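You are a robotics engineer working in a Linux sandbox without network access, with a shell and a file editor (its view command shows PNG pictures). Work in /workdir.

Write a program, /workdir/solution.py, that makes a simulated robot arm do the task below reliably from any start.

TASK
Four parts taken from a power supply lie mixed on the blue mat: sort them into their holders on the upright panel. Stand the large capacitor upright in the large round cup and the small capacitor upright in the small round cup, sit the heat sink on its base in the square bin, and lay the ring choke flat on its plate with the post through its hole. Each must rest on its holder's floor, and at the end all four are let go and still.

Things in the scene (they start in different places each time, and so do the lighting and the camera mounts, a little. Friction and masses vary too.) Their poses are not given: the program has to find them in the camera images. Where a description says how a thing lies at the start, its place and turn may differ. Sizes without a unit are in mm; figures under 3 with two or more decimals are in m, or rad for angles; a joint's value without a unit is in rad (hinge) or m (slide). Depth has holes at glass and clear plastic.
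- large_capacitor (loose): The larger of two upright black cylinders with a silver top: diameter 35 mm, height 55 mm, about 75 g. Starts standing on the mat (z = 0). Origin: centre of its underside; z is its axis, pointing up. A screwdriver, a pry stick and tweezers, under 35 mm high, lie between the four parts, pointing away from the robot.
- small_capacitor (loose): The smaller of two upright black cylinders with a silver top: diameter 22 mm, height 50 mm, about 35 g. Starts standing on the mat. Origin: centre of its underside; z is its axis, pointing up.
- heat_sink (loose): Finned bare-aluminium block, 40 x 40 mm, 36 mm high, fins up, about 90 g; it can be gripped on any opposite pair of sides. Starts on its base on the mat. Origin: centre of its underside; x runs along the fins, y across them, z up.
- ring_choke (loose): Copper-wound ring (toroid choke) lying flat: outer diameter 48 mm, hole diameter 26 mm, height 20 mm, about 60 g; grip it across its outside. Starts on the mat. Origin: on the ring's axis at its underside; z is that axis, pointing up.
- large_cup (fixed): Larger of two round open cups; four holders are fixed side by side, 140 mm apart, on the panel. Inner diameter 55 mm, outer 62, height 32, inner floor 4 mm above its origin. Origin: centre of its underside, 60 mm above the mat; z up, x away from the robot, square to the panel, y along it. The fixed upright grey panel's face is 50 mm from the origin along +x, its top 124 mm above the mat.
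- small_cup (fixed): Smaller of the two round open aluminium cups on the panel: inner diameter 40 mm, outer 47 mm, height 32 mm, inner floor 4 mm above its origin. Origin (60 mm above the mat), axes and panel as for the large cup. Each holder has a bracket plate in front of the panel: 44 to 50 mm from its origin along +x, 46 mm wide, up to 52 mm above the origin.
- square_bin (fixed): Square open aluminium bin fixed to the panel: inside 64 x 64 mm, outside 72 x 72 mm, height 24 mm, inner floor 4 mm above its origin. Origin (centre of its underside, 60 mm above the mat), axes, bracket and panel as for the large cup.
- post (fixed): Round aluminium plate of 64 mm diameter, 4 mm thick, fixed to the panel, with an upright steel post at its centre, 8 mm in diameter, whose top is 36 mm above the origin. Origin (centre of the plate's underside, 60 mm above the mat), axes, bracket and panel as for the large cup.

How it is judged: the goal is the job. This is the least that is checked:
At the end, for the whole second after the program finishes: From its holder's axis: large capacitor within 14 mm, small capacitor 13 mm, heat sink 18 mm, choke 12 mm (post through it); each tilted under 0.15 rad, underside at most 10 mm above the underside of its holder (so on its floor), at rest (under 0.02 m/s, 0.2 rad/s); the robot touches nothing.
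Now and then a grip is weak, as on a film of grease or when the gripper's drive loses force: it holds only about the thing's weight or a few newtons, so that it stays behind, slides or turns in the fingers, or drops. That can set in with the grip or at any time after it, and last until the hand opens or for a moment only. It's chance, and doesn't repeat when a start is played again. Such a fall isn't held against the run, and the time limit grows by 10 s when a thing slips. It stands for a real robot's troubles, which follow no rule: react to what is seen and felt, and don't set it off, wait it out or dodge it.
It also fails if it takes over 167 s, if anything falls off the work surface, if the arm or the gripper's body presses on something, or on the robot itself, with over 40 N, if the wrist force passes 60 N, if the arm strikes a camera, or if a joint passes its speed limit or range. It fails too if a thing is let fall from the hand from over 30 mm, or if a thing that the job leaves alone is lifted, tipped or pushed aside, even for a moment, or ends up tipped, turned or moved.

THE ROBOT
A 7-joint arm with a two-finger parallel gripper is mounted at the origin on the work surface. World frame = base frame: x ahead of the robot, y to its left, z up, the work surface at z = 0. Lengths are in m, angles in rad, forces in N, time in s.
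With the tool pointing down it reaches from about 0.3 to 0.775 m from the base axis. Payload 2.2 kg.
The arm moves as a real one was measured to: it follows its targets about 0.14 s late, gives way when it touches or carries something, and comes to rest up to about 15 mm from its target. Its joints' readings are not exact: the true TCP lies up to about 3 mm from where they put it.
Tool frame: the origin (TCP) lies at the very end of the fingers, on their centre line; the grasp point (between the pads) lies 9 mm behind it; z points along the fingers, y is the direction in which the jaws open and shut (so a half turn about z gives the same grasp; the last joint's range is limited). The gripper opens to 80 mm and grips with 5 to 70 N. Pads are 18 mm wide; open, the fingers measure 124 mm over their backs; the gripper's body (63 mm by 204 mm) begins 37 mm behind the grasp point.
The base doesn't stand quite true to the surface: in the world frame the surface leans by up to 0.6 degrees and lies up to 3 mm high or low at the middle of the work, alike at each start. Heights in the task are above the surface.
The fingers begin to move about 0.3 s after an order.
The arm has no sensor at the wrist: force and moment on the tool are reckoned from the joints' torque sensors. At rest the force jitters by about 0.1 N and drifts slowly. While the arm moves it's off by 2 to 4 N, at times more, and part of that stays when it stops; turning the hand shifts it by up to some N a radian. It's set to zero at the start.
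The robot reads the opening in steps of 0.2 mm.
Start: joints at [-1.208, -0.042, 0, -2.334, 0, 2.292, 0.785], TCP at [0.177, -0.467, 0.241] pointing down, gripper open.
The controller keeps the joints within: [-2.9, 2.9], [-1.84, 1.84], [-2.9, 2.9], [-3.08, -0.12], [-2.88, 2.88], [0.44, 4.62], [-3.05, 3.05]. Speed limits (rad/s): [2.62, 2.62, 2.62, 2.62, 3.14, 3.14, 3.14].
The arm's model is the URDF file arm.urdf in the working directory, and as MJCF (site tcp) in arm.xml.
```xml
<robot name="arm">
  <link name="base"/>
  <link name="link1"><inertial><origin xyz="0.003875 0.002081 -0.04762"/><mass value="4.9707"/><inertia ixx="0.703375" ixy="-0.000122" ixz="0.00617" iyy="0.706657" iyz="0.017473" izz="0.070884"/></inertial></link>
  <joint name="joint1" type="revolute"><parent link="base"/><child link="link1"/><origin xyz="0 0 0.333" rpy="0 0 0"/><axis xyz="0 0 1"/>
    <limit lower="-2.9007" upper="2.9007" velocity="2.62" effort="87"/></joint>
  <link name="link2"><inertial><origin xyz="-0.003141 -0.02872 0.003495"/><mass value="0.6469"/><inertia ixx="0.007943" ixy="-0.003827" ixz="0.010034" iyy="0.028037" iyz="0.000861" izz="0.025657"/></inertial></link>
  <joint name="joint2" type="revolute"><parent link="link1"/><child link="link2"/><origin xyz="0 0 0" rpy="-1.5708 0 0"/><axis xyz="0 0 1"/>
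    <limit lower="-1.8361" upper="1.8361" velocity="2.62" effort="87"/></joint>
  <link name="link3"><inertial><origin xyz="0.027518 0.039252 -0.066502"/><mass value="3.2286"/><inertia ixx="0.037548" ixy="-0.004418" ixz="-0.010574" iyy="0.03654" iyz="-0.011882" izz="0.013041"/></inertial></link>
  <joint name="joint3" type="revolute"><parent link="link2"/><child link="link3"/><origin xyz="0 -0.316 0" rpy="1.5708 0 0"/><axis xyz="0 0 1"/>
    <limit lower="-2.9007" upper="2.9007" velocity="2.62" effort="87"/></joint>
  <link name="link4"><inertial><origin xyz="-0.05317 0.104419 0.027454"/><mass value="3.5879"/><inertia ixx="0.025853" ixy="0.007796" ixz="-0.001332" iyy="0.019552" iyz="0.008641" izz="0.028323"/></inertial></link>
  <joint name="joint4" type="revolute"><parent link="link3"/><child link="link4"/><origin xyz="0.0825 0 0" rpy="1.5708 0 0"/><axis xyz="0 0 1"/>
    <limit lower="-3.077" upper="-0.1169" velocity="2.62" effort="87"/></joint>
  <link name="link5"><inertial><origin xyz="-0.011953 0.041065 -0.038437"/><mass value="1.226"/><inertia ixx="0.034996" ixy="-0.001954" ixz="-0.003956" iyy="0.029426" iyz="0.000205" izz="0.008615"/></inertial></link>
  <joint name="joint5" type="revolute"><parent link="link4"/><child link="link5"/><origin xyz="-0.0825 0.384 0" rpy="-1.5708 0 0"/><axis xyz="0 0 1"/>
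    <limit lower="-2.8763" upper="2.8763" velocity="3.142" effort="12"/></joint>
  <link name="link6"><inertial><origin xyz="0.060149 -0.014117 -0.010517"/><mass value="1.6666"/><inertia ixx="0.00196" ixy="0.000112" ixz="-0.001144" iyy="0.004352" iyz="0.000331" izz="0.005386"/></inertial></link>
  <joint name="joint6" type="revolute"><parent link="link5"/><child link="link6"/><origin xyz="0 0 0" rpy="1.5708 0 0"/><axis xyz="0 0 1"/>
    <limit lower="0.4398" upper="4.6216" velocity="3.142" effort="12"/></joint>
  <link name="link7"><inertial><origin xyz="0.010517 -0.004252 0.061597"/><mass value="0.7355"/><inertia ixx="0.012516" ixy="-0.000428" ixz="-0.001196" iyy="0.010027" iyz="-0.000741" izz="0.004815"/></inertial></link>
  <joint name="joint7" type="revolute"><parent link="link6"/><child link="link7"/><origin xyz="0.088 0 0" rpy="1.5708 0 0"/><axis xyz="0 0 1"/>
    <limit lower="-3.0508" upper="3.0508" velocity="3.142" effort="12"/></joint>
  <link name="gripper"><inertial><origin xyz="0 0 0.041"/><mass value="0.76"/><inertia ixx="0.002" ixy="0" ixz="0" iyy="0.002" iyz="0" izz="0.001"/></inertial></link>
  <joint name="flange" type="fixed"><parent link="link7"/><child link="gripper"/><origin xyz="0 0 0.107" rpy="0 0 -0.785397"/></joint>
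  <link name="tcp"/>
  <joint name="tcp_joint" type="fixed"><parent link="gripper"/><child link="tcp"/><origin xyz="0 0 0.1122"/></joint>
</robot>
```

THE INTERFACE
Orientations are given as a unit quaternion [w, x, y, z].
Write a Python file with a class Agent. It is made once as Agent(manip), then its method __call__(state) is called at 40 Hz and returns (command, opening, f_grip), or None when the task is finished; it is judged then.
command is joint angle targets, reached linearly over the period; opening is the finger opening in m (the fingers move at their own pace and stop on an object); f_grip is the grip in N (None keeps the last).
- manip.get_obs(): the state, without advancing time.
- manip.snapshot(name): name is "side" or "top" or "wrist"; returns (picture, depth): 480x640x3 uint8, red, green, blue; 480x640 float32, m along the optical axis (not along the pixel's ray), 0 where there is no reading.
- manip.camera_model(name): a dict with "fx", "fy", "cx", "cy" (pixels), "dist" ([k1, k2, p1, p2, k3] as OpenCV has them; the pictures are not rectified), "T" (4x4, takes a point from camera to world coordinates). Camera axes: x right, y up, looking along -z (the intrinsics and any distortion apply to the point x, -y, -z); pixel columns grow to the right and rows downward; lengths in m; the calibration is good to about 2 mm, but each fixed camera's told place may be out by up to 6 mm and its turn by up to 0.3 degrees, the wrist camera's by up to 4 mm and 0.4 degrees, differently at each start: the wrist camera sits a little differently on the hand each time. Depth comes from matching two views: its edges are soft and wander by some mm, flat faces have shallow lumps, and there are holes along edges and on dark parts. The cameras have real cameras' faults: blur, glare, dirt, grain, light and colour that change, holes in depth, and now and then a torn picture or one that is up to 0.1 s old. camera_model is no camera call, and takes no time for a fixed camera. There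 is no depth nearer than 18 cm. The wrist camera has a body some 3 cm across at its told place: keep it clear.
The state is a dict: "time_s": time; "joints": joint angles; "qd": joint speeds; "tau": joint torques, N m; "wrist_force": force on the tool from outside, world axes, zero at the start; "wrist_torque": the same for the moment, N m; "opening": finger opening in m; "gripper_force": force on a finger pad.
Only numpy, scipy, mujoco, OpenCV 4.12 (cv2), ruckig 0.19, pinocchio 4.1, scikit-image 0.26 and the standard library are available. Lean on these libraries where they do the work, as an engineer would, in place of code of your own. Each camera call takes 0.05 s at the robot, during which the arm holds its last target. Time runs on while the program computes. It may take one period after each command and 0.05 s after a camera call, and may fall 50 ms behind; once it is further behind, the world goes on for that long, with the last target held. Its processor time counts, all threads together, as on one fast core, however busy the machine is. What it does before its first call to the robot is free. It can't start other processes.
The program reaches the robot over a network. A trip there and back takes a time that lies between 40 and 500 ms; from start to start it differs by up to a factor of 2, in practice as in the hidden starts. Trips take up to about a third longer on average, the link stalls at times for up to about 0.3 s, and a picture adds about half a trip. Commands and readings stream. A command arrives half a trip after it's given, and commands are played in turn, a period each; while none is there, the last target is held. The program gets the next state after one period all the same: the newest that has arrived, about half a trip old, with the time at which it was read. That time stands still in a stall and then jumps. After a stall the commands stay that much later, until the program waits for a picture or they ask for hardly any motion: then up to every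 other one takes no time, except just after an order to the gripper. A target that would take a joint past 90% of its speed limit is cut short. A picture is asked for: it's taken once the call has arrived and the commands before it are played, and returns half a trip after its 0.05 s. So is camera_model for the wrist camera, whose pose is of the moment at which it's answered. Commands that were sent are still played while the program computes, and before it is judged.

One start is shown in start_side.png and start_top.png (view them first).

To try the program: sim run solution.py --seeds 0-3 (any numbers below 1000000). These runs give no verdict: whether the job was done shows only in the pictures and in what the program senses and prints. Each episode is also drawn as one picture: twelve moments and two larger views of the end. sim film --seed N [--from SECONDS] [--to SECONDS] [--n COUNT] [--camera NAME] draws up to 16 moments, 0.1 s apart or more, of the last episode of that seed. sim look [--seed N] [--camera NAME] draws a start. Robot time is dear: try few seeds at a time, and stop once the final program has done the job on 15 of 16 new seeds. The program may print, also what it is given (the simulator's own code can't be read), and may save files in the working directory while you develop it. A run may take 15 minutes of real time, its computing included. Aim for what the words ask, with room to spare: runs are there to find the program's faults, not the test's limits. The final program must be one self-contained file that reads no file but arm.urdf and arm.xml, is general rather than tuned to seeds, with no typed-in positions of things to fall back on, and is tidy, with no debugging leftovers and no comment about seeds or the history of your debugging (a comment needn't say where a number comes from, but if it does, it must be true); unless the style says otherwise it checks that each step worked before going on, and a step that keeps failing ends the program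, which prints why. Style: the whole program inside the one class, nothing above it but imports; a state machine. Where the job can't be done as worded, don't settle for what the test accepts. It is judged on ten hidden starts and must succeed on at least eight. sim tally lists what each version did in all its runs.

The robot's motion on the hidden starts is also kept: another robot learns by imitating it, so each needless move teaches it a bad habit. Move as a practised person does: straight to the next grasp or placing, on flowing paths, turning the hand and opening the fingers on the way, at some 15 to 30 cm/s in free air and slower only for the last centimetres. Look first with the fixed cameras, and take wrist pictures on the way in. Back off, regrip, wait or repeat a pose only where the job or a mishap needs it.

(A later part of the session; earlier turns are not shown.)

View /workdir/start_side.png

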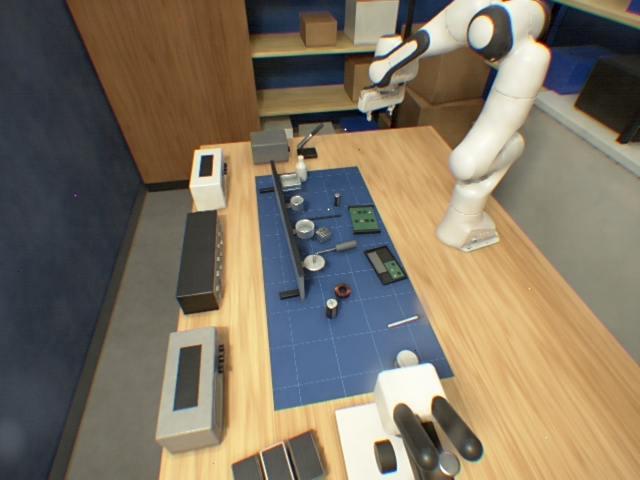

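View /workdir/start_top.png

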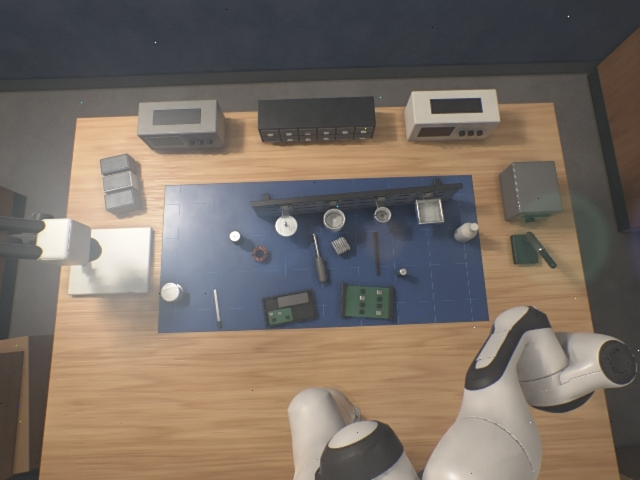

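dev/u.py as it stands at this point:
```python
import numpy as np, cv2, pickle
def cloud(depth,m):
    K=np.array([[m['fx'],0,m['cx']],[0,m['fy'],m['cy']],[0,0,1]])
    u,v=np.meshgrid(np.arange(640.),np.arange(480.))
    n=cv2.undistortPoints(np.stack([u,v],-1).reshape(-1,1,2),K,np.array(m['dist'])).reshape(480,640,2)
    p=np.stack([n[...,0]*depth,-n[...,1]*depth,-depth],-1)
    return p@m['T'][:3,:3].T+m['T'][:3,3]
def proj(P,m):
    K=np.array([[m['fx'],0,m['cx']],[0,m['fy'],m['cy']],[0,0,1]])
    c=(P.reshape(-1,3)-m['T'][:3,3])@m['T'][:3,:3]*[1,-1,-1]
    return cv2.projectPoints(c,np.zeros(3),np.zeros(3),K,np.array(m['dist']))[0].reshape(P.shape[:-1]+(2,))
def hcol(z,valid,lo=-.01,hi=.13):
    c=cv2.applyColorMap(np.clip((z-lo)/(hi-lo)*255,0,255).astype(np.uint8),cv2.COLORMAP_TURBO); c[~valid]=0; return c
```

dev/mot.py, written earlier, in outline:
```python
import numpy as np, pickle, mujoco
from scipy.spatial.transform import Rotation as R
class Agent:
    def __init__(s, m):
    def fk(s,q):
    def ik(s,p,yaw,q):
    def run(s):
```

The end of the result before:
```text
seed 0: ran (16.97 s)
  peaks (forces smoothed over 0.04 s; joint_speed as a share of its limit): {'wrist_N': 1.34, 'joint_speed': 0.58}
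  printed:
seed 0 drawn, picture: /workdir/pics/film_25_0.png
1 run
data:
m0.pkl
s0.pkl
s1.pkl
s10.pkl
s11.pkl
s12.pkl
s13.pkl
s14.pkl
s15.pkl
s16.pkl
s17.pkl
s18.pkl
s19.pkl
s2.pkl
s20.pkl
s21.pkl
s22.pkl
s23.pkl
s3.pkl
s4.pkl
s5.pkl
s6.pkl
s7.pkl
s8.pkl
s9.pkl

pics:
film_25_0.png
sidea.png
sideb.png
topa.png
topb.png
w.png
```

```bash
cd /workdir; python -c "import matplotlib; print(matplotlib.__version__)"; cat > dev/v2.py <<'E'
import sys; sys.path.insert(0,'dev')
from u import *
from mot import Agent
np.set_printoptions(precision=1,suppress=True,linewidth=200)
A=Agent(None); log,pics=pickle.load(open('data/m0.pkl','rb'))
for i,(st,q) in enumerate(log):
    if i%4==0:
        p,_=A.fk(st['joints']); c,_=A.fk(q)
        print(i,'%.2f'%st['time_s'],c*1e3,(p-c)*1e3,(st['joints']-q)*1e3,st['wrist_force'],'%.1f'%(st['opening']*1e3))
np.set_printoptions(precision=5)
ims=[]
for (im,d),o,m,o2 in pics:
    p,R=A.fk(o2['joints']); T=np.eye(4);T[:3,:3]=R;T[:3,3]=p
    print((np.linalg.inv(T)@m['T'])[:3].ravel(),o['time_s'],o2['time_s'])
    ims.append(np.vstack([im[...,::-1],hcol(cloud(d,m)[...,2],d>0)]))
cv2.imwrite('pics/w.png',np.vstack([np.hstack(ims[:3]),np.hstack(ims[3:])]))
E
python dev/v2.py
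```

View /workdir/pics/w.png

View /workdir/pics/film_25_0.png

```text
0 0.00 [ 177.5 -467.4  240.8] [-0. -0.  0.] [-0.1  0.4  0.1  0.8  0.  -1.3  0. ] [0. 0. 0.] 80.5
4 0.03 [ 178.1 -466.8  240.7] [-0.7 -0.6  0.2] [-1.8  1.   0.1  2.  -0.  -1.9  1. ] [ 0.2  0.1 -0.1] 80.5
8 0.12 [ 181.1 -464.2  239.9] [-3.6 -3.2  1. ] [-9.1  3.6  0.1  7.4  0.  -4.7  5.3] [ 0.1 -0.1  0.1] 80.5
12 0.23 [ 187.5 -458.6  238.2] [-10.   -8.9   2.7] [-25.4   9.    0.1  18.8  -0.  -10.7  14.7] [-0.  -0.1 -0.1] 80.5
16 0.33 [ 198.  -449.2  235.3] [-20.3 -18.    5.4] [-52.   16.9   0.3  36.2  -0.  -20.6  29.8] [-0.6 -1.1  0.5] 80.5
20 0.43 [ 212.9 -436.1  231.4] [-32.9 -29.3   8.4] [-86.   26.1   0.9  56.8   0.  -34.   50.1] [-0.9 -0.9 -0.5] 80.2
24 0.53 [ 231.9 -419.3  226.3] [-47.8 -42.9  12. ] [-127.7   34.5    1.6   78.3    0.   -50.8   71.4] [-1.4 -0.2 -0.6] 80.0
28 0.62 [ 254.6 -399.3  220.2] [-63.5 -57.6  15.5] [-173.6   39.4    2.2   96.2    0.   -68.9   89.1] [-1.6 -1.3  0.1] 80.0
32 0.74 [ 280.1 -376.7  213.4] [-73.7 -69.2  17.1] [-209.2   38.     3.4  101.1    0.   -79.4   99.8] [-2.3  0.  -0.8] 80.0
36 0.83 [ 307.5 -352.4  206.1] [-84.1 -80.9  18.8] [-246.1   28.5    4.8   96.5    0.   -86.6  112.7] [-3.7  0.   1.8] 80.0
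40 0.93 [ 335.8 -327.4  198.5] [-91.7 -89.7  20.1] [-274.8    9.9    6.4   79.5    0.   -89.8  124.1] [-2.6 -0.5 -0.9] 80.0
44 1.03 [ 363.8 -302.7  191. ] [-92.  -90.9  20.1] [-280.6  -16.7    8.2   48.1    0.   -85.4  129.8] [-4.1  0.1  0.2] 80.0
48 1.13 [ 390.4 -279.2  183.9] [-91.4 -89.2  21.1] [-277.7  -49.1    9.6   11.1    0.   -79.1  135.9] [-4.7  0.4 -1.5] 80.0
52 1.22 [ 414.6 -257.8  177.5] [-92.9 -87.8  23.6] [-275.2  -83.8   10.4  -26.     0.   -73.6  144.2] [-3.9 -0.6 -1.2] 80.0
56 1.33 [ 435.5 -239.3  171.9] [-82.8 -73.9  24.3] [-234.4 -111.6   10.9  -62.1    0.   -59.7  139.1] [-6.8 -0.6 -0.1] 80.0
60 1.43 [ 452.5 -224.3  167.3] [-75.  -62.1  23.5] [-199.7 -126.5   11.   -87.8    0.   -44.6  133.5] [-7.1 -1.1  0.3] 80.0
64 1.53 [ 465.2 -213.   163.9] [-66.  -48.3  19.9] [-161.1 -127.5   11.  -104.1    0.   -27.4  121.9] [-9.7 -1.3 -0.5] 80.0
68 1.62 [ 473.7 -205.6  161.7] [-56.1 -36.1  16.1] [-126.3 -117.2   11.  -105.3    0.   -15.7  107.5] [-7.6 -0.8 -0.6] 80.0
72 1.74 [ 478.2 -201.6  160.5] [-39.9 -20.6  10.8] [-81.4 -89.1  11.  -86.6   0.   -7.3  82.1] [-6.5 -1.7 -1.3] 80.0
76 1.83 [ 479.8 -200.1  160. ] [-28.1 -10.7   6.9] [-52.8 -64.8  11.  -66.4  -0.   -4.4  62.9] [-8.9 -2.2 -0.7] 80.0
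80 1.93 [ 480. -200.  160.] [-17.1  -2.4   3.1] [-28.7 -40.   11.  -44.2   0.   -3.3  44.3] [-8.5 -2.4 -0.6] 80.0
84 2.04 [ 480. -200.  160.] [-9.4  2.6  0.2] [-13.7 -20.9  11.  -26.7   0.   -3.3  30.3] [-9.2 -2.1 -2. ] 80.0
88 2.13 [ 480. -200.  160.] [-6.1  4.1 -1.2] [ -8.7 -11.7  11.  -18.    0.   -3.3  22.8] [-9.9 -2.7 -2.6] 80.0
92 2.23 [ 480. -200.  160.] [-4.9  3.9 -1.6] [ -8.1  -7.9  11.  -14.1   0.   -3.3  18.1] [-10.8  -2.9  -1.9] 80.0
96 2.33 [ 480. -200.  160.] [-4.5  3.7 -1.5] [ -8.1  -7.5  10.9 -13.    0.   -3.3  15.6] [-10.7  -2.5  -1.7] 80.0
100 2.43 [ 480. -200.  160.] [-4.4  3.7 -1.4] [ -8.1  -7.5  10.9 -12.8   0.   -3.3  14.8] [-11.1  -2.9  -1.9] 80.0
104 2.53 [ 480. -200.  160.] [-4.4  3.7 -1.4] [ -8.1  -7.5  11.  -12.8   0.   -3.3  14.5] [-11.1  -2.9  -1.9] 80.0
108 2.63 [ 480. -200.  160.] [-4.4  3.7 -1.4] [ -8.1  -7.5  10.9 -12.8  -0.   -3.3  14.3] [-10.9  -2.8  -1.8] 80.0
112 3.12 [ 480.  -200.   159.6] [-4.4  3.7 -1. ] [ -8.1  -8.3  10.9 -12.6   0.   -4.4  14.3] [-10.5  -3.1  -2.1] 80.0
116 3.21 [ 480.  -200.   155.6] [-4.4  3.7  3. ] [ -8.1 -16.5  10.9 -11.2   0.  -14.   14.3] [-10.7  -2.9  -2.2] 80.0
120 3.29 [ 480.  -200.   146.5] [-4.4  3.7 12.2] [ -8.1 -35.8  10.9  -8.5   0.  -36.   14.3] [-10.8  -2.9  -2. ] 80.0
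124 3.41 [ 480.  -200.   133.5] [-4.4  3.7 25. ] [ -8.1 -63.7  10.9  -5.7   0.  -66.8  14.3] [-11.1  -2.9  -1.9] 80.0
128 3.52 [ 480.  -200.   119.7] [-4.   3.5 36.9] [ -8.1 -90.1  10.9  -4.3   0.  -93.6  14.3] [-11.4  -2.2  -0.5] 80.0
132 3.62 [ 480.  -200.   108.4] [-3.1  3.1 42.4] [  -8.2 -102.2   11.    -4.2    0.  -103.6   14.2] [-10.4  -4.6  -1.3] 80.0
136 3.70 [ 480.  -200.   101.8] [-2.2  2.8 40.2] [ -8.2 -97.2  10.9  -4.7   0.  -97.2  14.2] [-9.9 -3.2 -0.3] 80.0
140 3.80 [ 480. -200.  100.] [-1.7  2.7 28.1] [ -8.1 -69.3  11.   -4.9   0.  -70.   14.2] [-10.   -4.5   0.2] 80.0
144 3.91 [ 480. -200.  100.] [-2.1  2.9 12.6] [ -8.1 -33.8  11.   -4.9   0.  -37.5  14.1] [-9.4 -3.2 -1.1] 80.0
148 4.01 [ 480. -200.  100.] [-2.9  3.3  1.7] [ -8.1  -9.2  10.9  -4.9   0.  -16.3  14.1] [-10.1  -2.6  -0.9] 80.0
152 4.12 [ 480. -200.  100.] [-3.5  3.6 -3.8] [-8.1  3.1 10.9 -4.9  0.  -6.2 14.1] [-9.4 -3.3 -1. ] 80.0
156 4.21 [ 480. -200.  100.] [-3.4  3.6 -4.3] [-8.1  4.3 10.9 -4.7  0.  -5.1 14.1] [-9.2 -2.7 -0.4] 80.0
160 4.31 [ 480. -200.  100.] [-3.1  3.4 -4. ] [-8.1  4.3 10.9 -3.9  0.  -5.1 14.1] [-8.8 -3.2 -1.1] 80.0
164 4.41 [ 480. -200.  100.] [-2.9  3.3 -3.8] [-8.1  4.2 10.9 -3.5  0.  -5.1 14.1] [-9.4 -3.1 -1.2] 80.0
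168 4.51 [ 480. -200.  100.] [-2.8  3.3 -3.8] [-8.1  4.3 11.  -3.4  0.  -5.1 14.1] [-9.4 -3.3 -1.2] 79.2
172 4.59 [ 480. -200.  100.] [-2.8  3.3 -3.8] [-8.2  4.3 11.  -3.4  0.  -5.1 14. ] [-9.3 -3.1 -1.2] 73.0
176 5.13 [ 480.7 -199.3  100. ] [-3.5  2.6 -3.8] [-10.    3.5  10.9  -4.8   0.   -4.5  12.3] [-9.6 -3.3 -1.1] 21.5
180 5.22 [ 482.5 -197.5  100. ] [-5.3  0.8 -3.8] [-14.3   1.4  11.   -8.1   0.   -3.2   7.9] [-9.5 -3.1 -1.2] 20.3
184 5.33 [ 483.8 -196.2  100. ] [-6.6 -0.5 -3.8] [-17.7  -0.2  10.9 -10.7   0.   -2.2   4.5] [-9.4 -3.2 -1.3] 20.0
188 5.42 [ 484. -196.  100.] [-6.6 -0.8 -3.7] [-18.1  -0.4  10.9 -10.6   0.   -2.1   4.1] [-9.7 -3.7 -1. ] 20.0
192 5.53 [ 484. -196.  100.] [-5.9 -0.5 -3.3] [-17.   -0.4  11.   -9.5   0.   -2.1   4.1] [-9.5 -4.3 -1.1] 20.0
196 5.62 [ 484. -196.  100.] [-4.9  0.3 -2.9] [-14.9  -0.4  11.   -8.4   0.   -2.1   4.1] [-10.4  -3.6  -0.8] 20.0
200 5.72 [ 484. -196.  100.] [-4.1  1.2 -2.6] [-12.8  -0.4  10.9  -7.6  -0.   -2.    4.1] [-9.2 -4.4 -1. ] 20.0
204 5.83 [ 484. -196.  100.] [-3.9  1.5 -2.6] [-12.1  -0.4  11.   -7.5   0.   -2.    4.1] [-9.8 -3.8 -1.3] 20.0
208 5.92 [ 484. -196.  100.] [-3.9  1.5 -2.6] [-12.1  -0.4  10.9  -7.5   0.   -2.1   4.1] [-9.6 -3.9 -1.2] 20.0
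212 6.02 [ 484. -196.  100.] [-3.9  1.5 -2.6] [-12.1  -0.4  11.   -7.5   0.   -2.1   4. ] [-9.8 -3.8 -1.2] 20.0
216 6.12 [ 484. -196.  100.] [-3.9  1.5 -2.6] [-12.1  -0.4  11.   -7.5   0.   -2.    4.1] [-9.7 -3.8 -1.4] 20.0
220 6.22 [ 484.1 -195.7  100.1] [-4.1  1.1 -2.7] [-12.8   0.   10.9  -7.4   0.   -1.8   3.4] [-9.7 -3.9 -1.5] 20.0
224 6.32 [ 485.3 -192.1  101.6] [-5.2 -2.4 -4.2] [-19.9   3.9  11.   -6.5   0.    1.2  -3.7] [-9.5 -3.9 -1.4] 20.0
228 6.42 [ 488.4 -182.8  105.4] [ -8.4 -11.7  -8. ] [-38.7  13.7  11.   -4.7   0.    9.2 -22.5] [-9.7 -3.9 -1.5] 20.0
232 6.53 [ 493.8 -167.   111.9] [-13.6 -27.3 -14.4] [-70.2  29.4  11.   -3.3   0.   23.7 -54.7] [-9.8 -4.3 -1.5] 20.0
236 6.62 [ 501.1 -145.1  120.8] [-19.6 -47.  -23. ] [-109.7   48.8   10.9   -4.4    0.    44.9  -98.8] [-10.8  -4.3  -0.6] 20.0
240 6.72 [ 509.9 -119.   131.4] [-25.2 -67.8 -33. ] [-150.5   68.3   10.9  -10.2    0.    72.2 -147.2] [-10.6  -4.   -1.5] 20.0
244 6.83 [519.4 -90.9 142.9] [-27.5 -82.9 -42. ] [-178.3   82.2   10.9  -21.4    0.   102.1 -178.1] [-10.   -4.8  -1.6] 20.0
248 6.92 [528.6 -63.5 154.1] [-28.  -90.3 -47.7] [-190.3   84.1   10.9  -37.2    0.   121.2 -191.3] [-10.3  -4.4  -1.3] 20.0
252 7.03 [536.8 -39.3 164. ] [-26.1 -88.1 -48.1] [-183.2   73.7   11.   -52.5    0.   126.3 -185.4] [-9.8 -6.1 -2.7] 20.0
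256 7.13 [543.2 -20.3 171.7] [-21.4 -74.7 -42.4] [-154.3   54.2   10.9  -60.7    0.   116.1 -158.3] [-9.8 -3.5 -0.4] 20.0
260 7.21 [547.4  -7.7 176.9] [-18.6 -64.7 -37.7] [-133.5   40.    11.   -64.7    0.   107.  -139. ] [-9.8 -3.2 -1.8] 20.0
264 7.33 [549.5  -1.5 179.4] [-11.7 -39.4 -26. ] [-84.6  22.9  10.9 -51.2   0.   78.2 -91.9] [-10.1  -4.   -1.2] 20.0
268 7.42 [550.  -0. 180.] [ -6.4 -20.  -17.2] [-48.1  14.9  11.  -34.3   0.   54.7 -56.7] [-9.9 -3.  -1.8] 20.0
272 7.52 [550.  -0. 180.] [ -2.6  -7.1 -11.5] [-24.3  12.6  10.9 -19.7   0.   38.2 -33.5] [-8.7 -1.9  0. ] 20.0
276 7.63 [550.  -0. 180.] [ 0.1  0.6 -8. ] [-10.2  12.5  11.   -8.5  -0.   26.9 -19.3] [-9.  -2.2 -1.1] 20.0
280 7.72 [550.  -0. 180.] [ 0.7  1.4 -7.1] [ -8.7  12.5  10.9  -5.8   0.   24.  -17.3] [-8.6 -2.8 -1.4] 20.0
284 7.83 [550.  -0. 180.] [ 0.6  0.7 -7.1] [ -8.7  12.5   9.5  -5.5   0.   23.2 -17.3] [-8.9 -3.  -1.4] 20.0
288 7.93 [550.  -0. 180.] [ 0.6  0.1 -7.1] [ -8.7  12.5   8.5  -5.5  -0.   23.  -17.3] [-8.2 -2.8 -1.5] 20.0
292 8.03 [550.  -0. 180.] [ 0.6 -0.  -7.1] [ -8.7  12.5   8.4  -5.6   0.   23.  -17.3] [-8.6 -3.2 -1. ] 20.0
296 8.12 [550.  -0. 180.] [ 0.6  0.  -7.1] [ -8.7  12.5   8.4  -5.5   0.   22.9 -17.3] [-8.6 -2.9 -1.1] 20.0
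300 8.22 [550.   0. 180.] [ 0.6 -0.  -7.1] [ -8.7  12.5   8.3  -5.5  -0.   22.9 -17.2] [-8.5 -3.1 -1. ] 20.0
304 8.76 [549.    0.3 179.4] [ 1.5 -0.3 -6.5] [ -9.2  13.9   8.3  -1.7   0.   20.5 -10.1] [-8.6 -2.9 -1. ] 20.0
308 8.85 [545.1   1.5 177.1] [ 5.4 -1.5 -4.2] [-11.4  19.5   8.4  13.7   0.   10.6  19.1] [-8.5 -3.  -1.1] 20.0
312 8.94 [537.3   3.8 172.4] [13.2 -3.8  0.5] [-15.8  30.2   8.4  44.   -0.   -8.9  77. ] [-8.4 -3.  -1. ] 20.0
316 9.05 [525.8   7.3 165.5] [24.7 -7.2  7.4] [-22.5  45.3   8.4  87.9  -0.  -37.8 161.8] [-8.8 -3.2 -1.2] 20.0
320 9.15 [511.6  11.5 157. ] [ 37.7 -11.2  14.8] [-30.6  62.4   8.4 138.1   0.  -73.6 246.3] [-8.6 -3.1  0.1] 23.4
324 9.25 [496.1  16.2 147.7] [ 48.  -14.3  19.4] [ -37.8   79.     8.4  181.6    0.  -110.8  307.9] [-9.6 -4.9  0.8] 32.4
328 9.33 [481.   20.7 138.6] [ 56.3 -16.3  21.9] [ -43.6   91.6    8.4  212.2   -0.  -134.9  354. ] [-8.8 -4.6 -0.2] 40.7
332 9.45 [468.   24.6 130.8] [ 55.7 -15.4  18.1] [ -43.6   94.6    8.3  207.6    0.  -131.6  336.1] [-10.1  -6.4  -0. ] 52.3
336 9.55 [458.3  27.5 125. ] [ 50.8 -13.3  13.4] [ -40.8   90.4    8.4  187.7    0.  -118.   299.6] [-11.8  -6.9  -0.4] 62.2
340 9.65 [452.5  29.3 121.5] [ 41.7 -10.4   7.8] [-35.2  80.9   8.3 155.2   0.  -96.5 250.5] [-12.1  -9.7  -0.2] 72.4
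344 9.76 [450.2  29.9 120.1] [30.5 -7.1  2.4] [-27.8  68.3   8.4 116.7  -0.  -70.6 180.3] [-11.   -9.2  -0.5] 79.1
348 9.85 [450.  30. 120.] [20.9 -4.5 -2.1] [-21.4  57.9   8.4  83.8   0.  -47.4 115.3] [-10.3  -9.1   0.5] 79.9
352 9.95 [450.  30. 120.] [12.2 -2.4 -6.1] [-15.8  48.9   8.4  54.8   0.  -27.1  62.1] [-11.2 -10.8  -0.1] 80.0
356 10.06 [450.  30. 120.] [ 6.4 -1.1 -8.4] [-12.1  42.3   8.4  35.9   0.  -14.5  30.8] [-11.1  -9.   -0.4] 80.0
360 10.16 [450.  30. 120.] [ 4.4 -0.7 -8.7] [-11.1  38.8   8.4  28.9   0.  -10.5  18.8] [-9.9 -9.   0.4] 80.0
364 10.25 [450.  30. 120.] [ 4.3 -0.8 -8.3] [-11.1  37.1   8.4  27.7   0.  -10.2  14.2] [-10.1 -10.   -0.1] 80.0
368 10.35 [450.  30. 120.] [ 4.4 -0.8 -8. ] [-11.1  36.3   8.4  27.8   0.  -10.2  12.2] [ -9.9 -10.5   0. ] 80.0
372 10.45 [450.  30. 120.] [ 4.5 -0.8 -7.9] [-11.1  36.1   8.3  27.7  -0.  -10.2  11.4] [-10.  -10.2  -0.2] 80.0
376 10.55 [450.  30. 120.] [ 4.5 -0.8 -7.9] [-11.1  36.1   8.4  27.7   0.  -10.2  11.2] [ -9.9 -10.   -0.1] 80.0
380 11.04 [449.9  30.4 120. ] [ 4.5 -1.2 -7.9] [-12.   36.2   8.4  27.8   0.  -10.1   8.7] [-10.1 -10.1   0. ] 80.0
384 11.16 [449.4  34.3 120.4] [ 5.1 -5.1 -8.3] [-20.8  37.8   8.4  28.6  -0.   -9.4 -14.5] [-10.2 -10.2   0.1] 80.0
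388 11.26 [448.   44.8 121.3] [  6.5 -15.5  -9.2] [-44.2  41.5   8.3  30.3   0.   -7.3 -75.8] [-10.1 -10.3   0. ] 80.0
392 11.36 [445.6  62.6 123. ] [  8.9 -33.1 -10.8] [ -83.6   46.5    8.4   31.    -0.    -3.  -180.5] [-10.5 -10.3  -0.3] 80.0
396 11.47 [442.2  87.1 125.2] [ 12.1 -55.  -12.9] [-132.6   50.4    8.3   28.3    0.     3.9 -312.8] [-11.  -11.3  -1.4] 80.0
400 11.54 [438.2 116.4 127.9] [ 15.9 -78.6 -15.2] [-185.3   50.4    8.4   19.1   -0.    13.9 -448.1] [ -9.8 -11.   -0.3] 80.0
404 11.66 [433.9 147.9 130.7] [ 18.9 -91.9 -16.8] [-214.1   43.3    8.4    2.2    0.    26.6 -523.4] [-10.6 -11.1  -0.7] 80.0
408 11.76 [429.7 178.7 133.5] [ 20.2 -97.9 -17.8] [-225.2   30.4    8.4  -21.3    0.    40.9 -563. ] [-12.  -10.8   0.7] 80.0
412 11.86 [426.  205.9 136. ] [ 18.4 -94.5 -18.1] [-213.4   13.7    8.4  -47.4    0.    55.1 -550.8] [-10.9  -8.1  -1.3] 80.0
416 11.96 [423.1 227.2 137.9] [ 14.3 -82.9 -17.4] [-182.8   -1.3    8.3  -67.2   -0.    65.  -490.4] [-10.5  -7.   -2.1] 80.0
420 12.06 [421.2 241.4 139.2] [  9.2 -65.  -15. ] [-140.2  -10.6    8.4  -71.9    0.    63.3 -393.7] [-10.5  -4.6  -1.5] 80.0
424 12.16 [420.2 248.3 139.8] [  4.  -44.1 -10.8] [ -93.7  -15.4    8.4  -63.4   -0.    52.5 -277.8] [-11.3  -4.   -0.9] 80.0
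428 12.24 [420. 250. 140.] [  0.2 -27.2  -6.8] [ -58.1  -16.6    8.4  -50.7    0.    40.9 -183.4] [-11.2  -3.2   0.6] 80.0
432 12.36 [420. 250. 140.] [ -3.4 -10.   -2.1] [-22.9 -16.6   8.4 -34.3   0.   26.9 -84.3] [-10.8  -3.2   0.4] 80.0
436 12.44 [420. 250. 140.] [-4.4 -3.9 -0.1] [-11.  -16.5   8.4 -27.3   0.   21.  -46. ] [-9.8 -2.4 -1.4] 80.0
440 12.56 [420. 250. 140.] [-4.1 -2.1  0.7] [ -7.9 -15.7   8.2 -23.5  -0.   18.2 -25.9] [-8.8 -3.6 -0.9] 80.0
444 12.66 [420. 250. 140.] [-3.9 -2.5  0.3] [ -7.9 -14.6   7.3 -22.9   0.   18.1 -21.8] [-8.3 -3.5 -0.6] 80.0
448 12.76 [420. 250. 140.] [-3.9 -2.8 -0.2] [ -7.9 -13.5   6.7 -22.9   0.   18.1 -20.3] [-8.7 -3.1 -0.6] 80.0
452 12.86 [420. 250. 140.] [-4.  -3.  -0.5] [ -7.9 -12.8   6.6 -22.8   0.   18.1 -19.8] [-8.4 -3.2 -0.7] 80.0
456 12.96 [420. 250. 140.] [-3.9 -2.9 -0.6] [ -7.9 -12.6   6.6 -22.7   0.   18.1 -19.5] [-8.3 -3.4 -0.5] 80.0
460 13.06 [420. 250. 140.] [-3.9 -2.9 -0.5] [ -7.9 -12.7   6.6 -22.6  -0.   18.1 -19.4] [-8.2 -3.5 -0.6] 80.0
464 13.56 [420.  250.  139.2] [-3.9 -2.9  0.3] [ -7.9 -14.5   6.5 -22.4   0.   16.  -19.3] [-8.5 -3.6 -0.3] 80.0
468 13.67 [420.  250.  136.1] [-3.9 -2.9  3.4] [ -7.9 -21.9   6.6 -21.8  -0.    8.  -19.3] [-8.3 -3.4 -0.5] 80.0
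472 13.76 [420.  250.  130.1] [-3.9 -2.9  9.3] [ -7.8 -36.    6.6 -20.8   0.   -7.1 -19.3] [-8.3 -3.4 -0.6] 80.0
476 13.85 [420.  250.  121.9] [-4.  -3.  17.1] [ -7.9 -55.    6.5 -20.    0.  -27.8 -19.3] [-8.7 -3.2  0.4] 80.0
480 13.97 [420.  250.  112.7] [-4.8 -3.4 24.2] [ -7.8 -73.4   6.6 -19.7   0.  -51.1 -19.3] [-10.9  -2.9   0.7] 80.0
484 14.07 [420.  250.  103.8] [-5.8 -4.  28.9] [ -7.9 -86.6   6.6 -20.1   0.  -69.9 -19.3] [-10.5  -3.1  -0. ] 80.0
488 14.16 [420.  250.   96.6] [-5.9 -4.1 30.1] [ -7.9 -90.4   6.6 -20.9   0.  -74.5 -19.3] [-10.   -3.5   0.2] 80.0
492 14.26 [420. 250.  92.] [-5.9 -4.  26. ] [ -7.9 -80.4   6.6 -21.7   0.  -64.6 -19.3] [-10.6  -3.2   0.1] 80.0
496 14.35 [420.  250.   90.2] [-6.2 -4.1 18.9] [ -7.8 -62.7   6.6 -22.    0.  -47.9 -19.3] [-9.3 -3.6 -0.9] 80.0
500 14.46 [420. 250.  90.] [-6.6 -4.4  9.3] [ -7.9 -38.5   6.5 -21.5   0.  -26.3 -19.3] [-10.   -5.   -1.2] 80.0
504 14.56 [420. 250.  90.] [-6.7 -4.4  2.7] [ -7.9 -21.1   6.6 -19.4   0.  -13.1 -19.3] [-11.2  -4.7  -1.4] 80.0
508 14.66 [420. 250.  90.] [-6.4 -4.2 -0.6] [ -7.8 -11.2   6.6 -16.4   0.   -7.4 -19.3] [-9.9 -4.2 -2.1] 80.0
512 14.75 [420. 250.  90.] [-5.9 -3.9 -1.2] [ -7.9  -8.3   6.5 -14.3   0.   -6.7 -19.3] [-10.1  -4.   -1.9] 80.0
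516 14.85 [420. 250.  90.] [-5.3 -3.5 -0.8] [ -7.9  -8.3   6.6 -13.   -0.   -6.7 -19.3] [-9.7 -4.2 -1.3] 80.0
520 14.96 [420. 250.  90.] [-4.9 -3.3 -0.5] [ -7.9  -8.3   6.6 -12.1   0.   -6.7 -19.3] [-9.6 -3.9 -1.3] 80.0
524 15.06 [420. 250.  90.] [-4.8 -3.2 -0.5] [ -7.9  -8.3   6.6 -11.9  -0.   -6.7 -19.3] [-9.8 -3.8 -1.3] 80.0
528 15.15 [420. 250.  90.] [-4.8 -3.2 -0.5] [ -7.9  -8.2   6.6 -11.9   0.   -6.7 -19.3] [-10.1  -4.2  -1.3] 80.0
[-0.00118  0.94786  0.31868  0.06812  1.       0.00142 -0.00053  0.01719 -0.00095  0.31868 -0.94786 -0.0924 ] 2.9417 3.0667
[-0.00119  0.94785  0.31871  0.06812  1.       0.00143 -0.00052  0.01718 -0.00094  0.31871 -0.94785 -0.0924 ] 4.8833 5.025
[-0.0012   0.94785  0.31871  0.06812  1.       0.00145 -0.00054  0.0172  -0.00097  0.31871 -0.94785 -0.09239] 8.5 8.6417
[-0.00121  0.94786  0.31869  0.06812  1.       0.00146 -0.00053  0.0172  -0.00096  0.31869 -0.94786 -0.09241] 10.8667 11.0083
[-0.00119  0.94786  0.31869  0.06813  1.       0.00143 -0.00053  0.01719 -0.00096  0.31868 -0.94786 -0.09241] 13.3167 13.4583
[-0.00116  0.94785  0.3187   0.06812  1.       0.00141 -0.00057  0.01719 -0.00099  0.3187  -0.94785 -0.0924 ] 15.475 15.6083
Traceback (most recent call last):
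  File "<string>", line 1, in <module>
    import matplotlib; print(matplotlib.__version__)
    ^^^^^^^^^^^^^^^^^
ModuleNotFoundError: No module named 'matplotlib'
```

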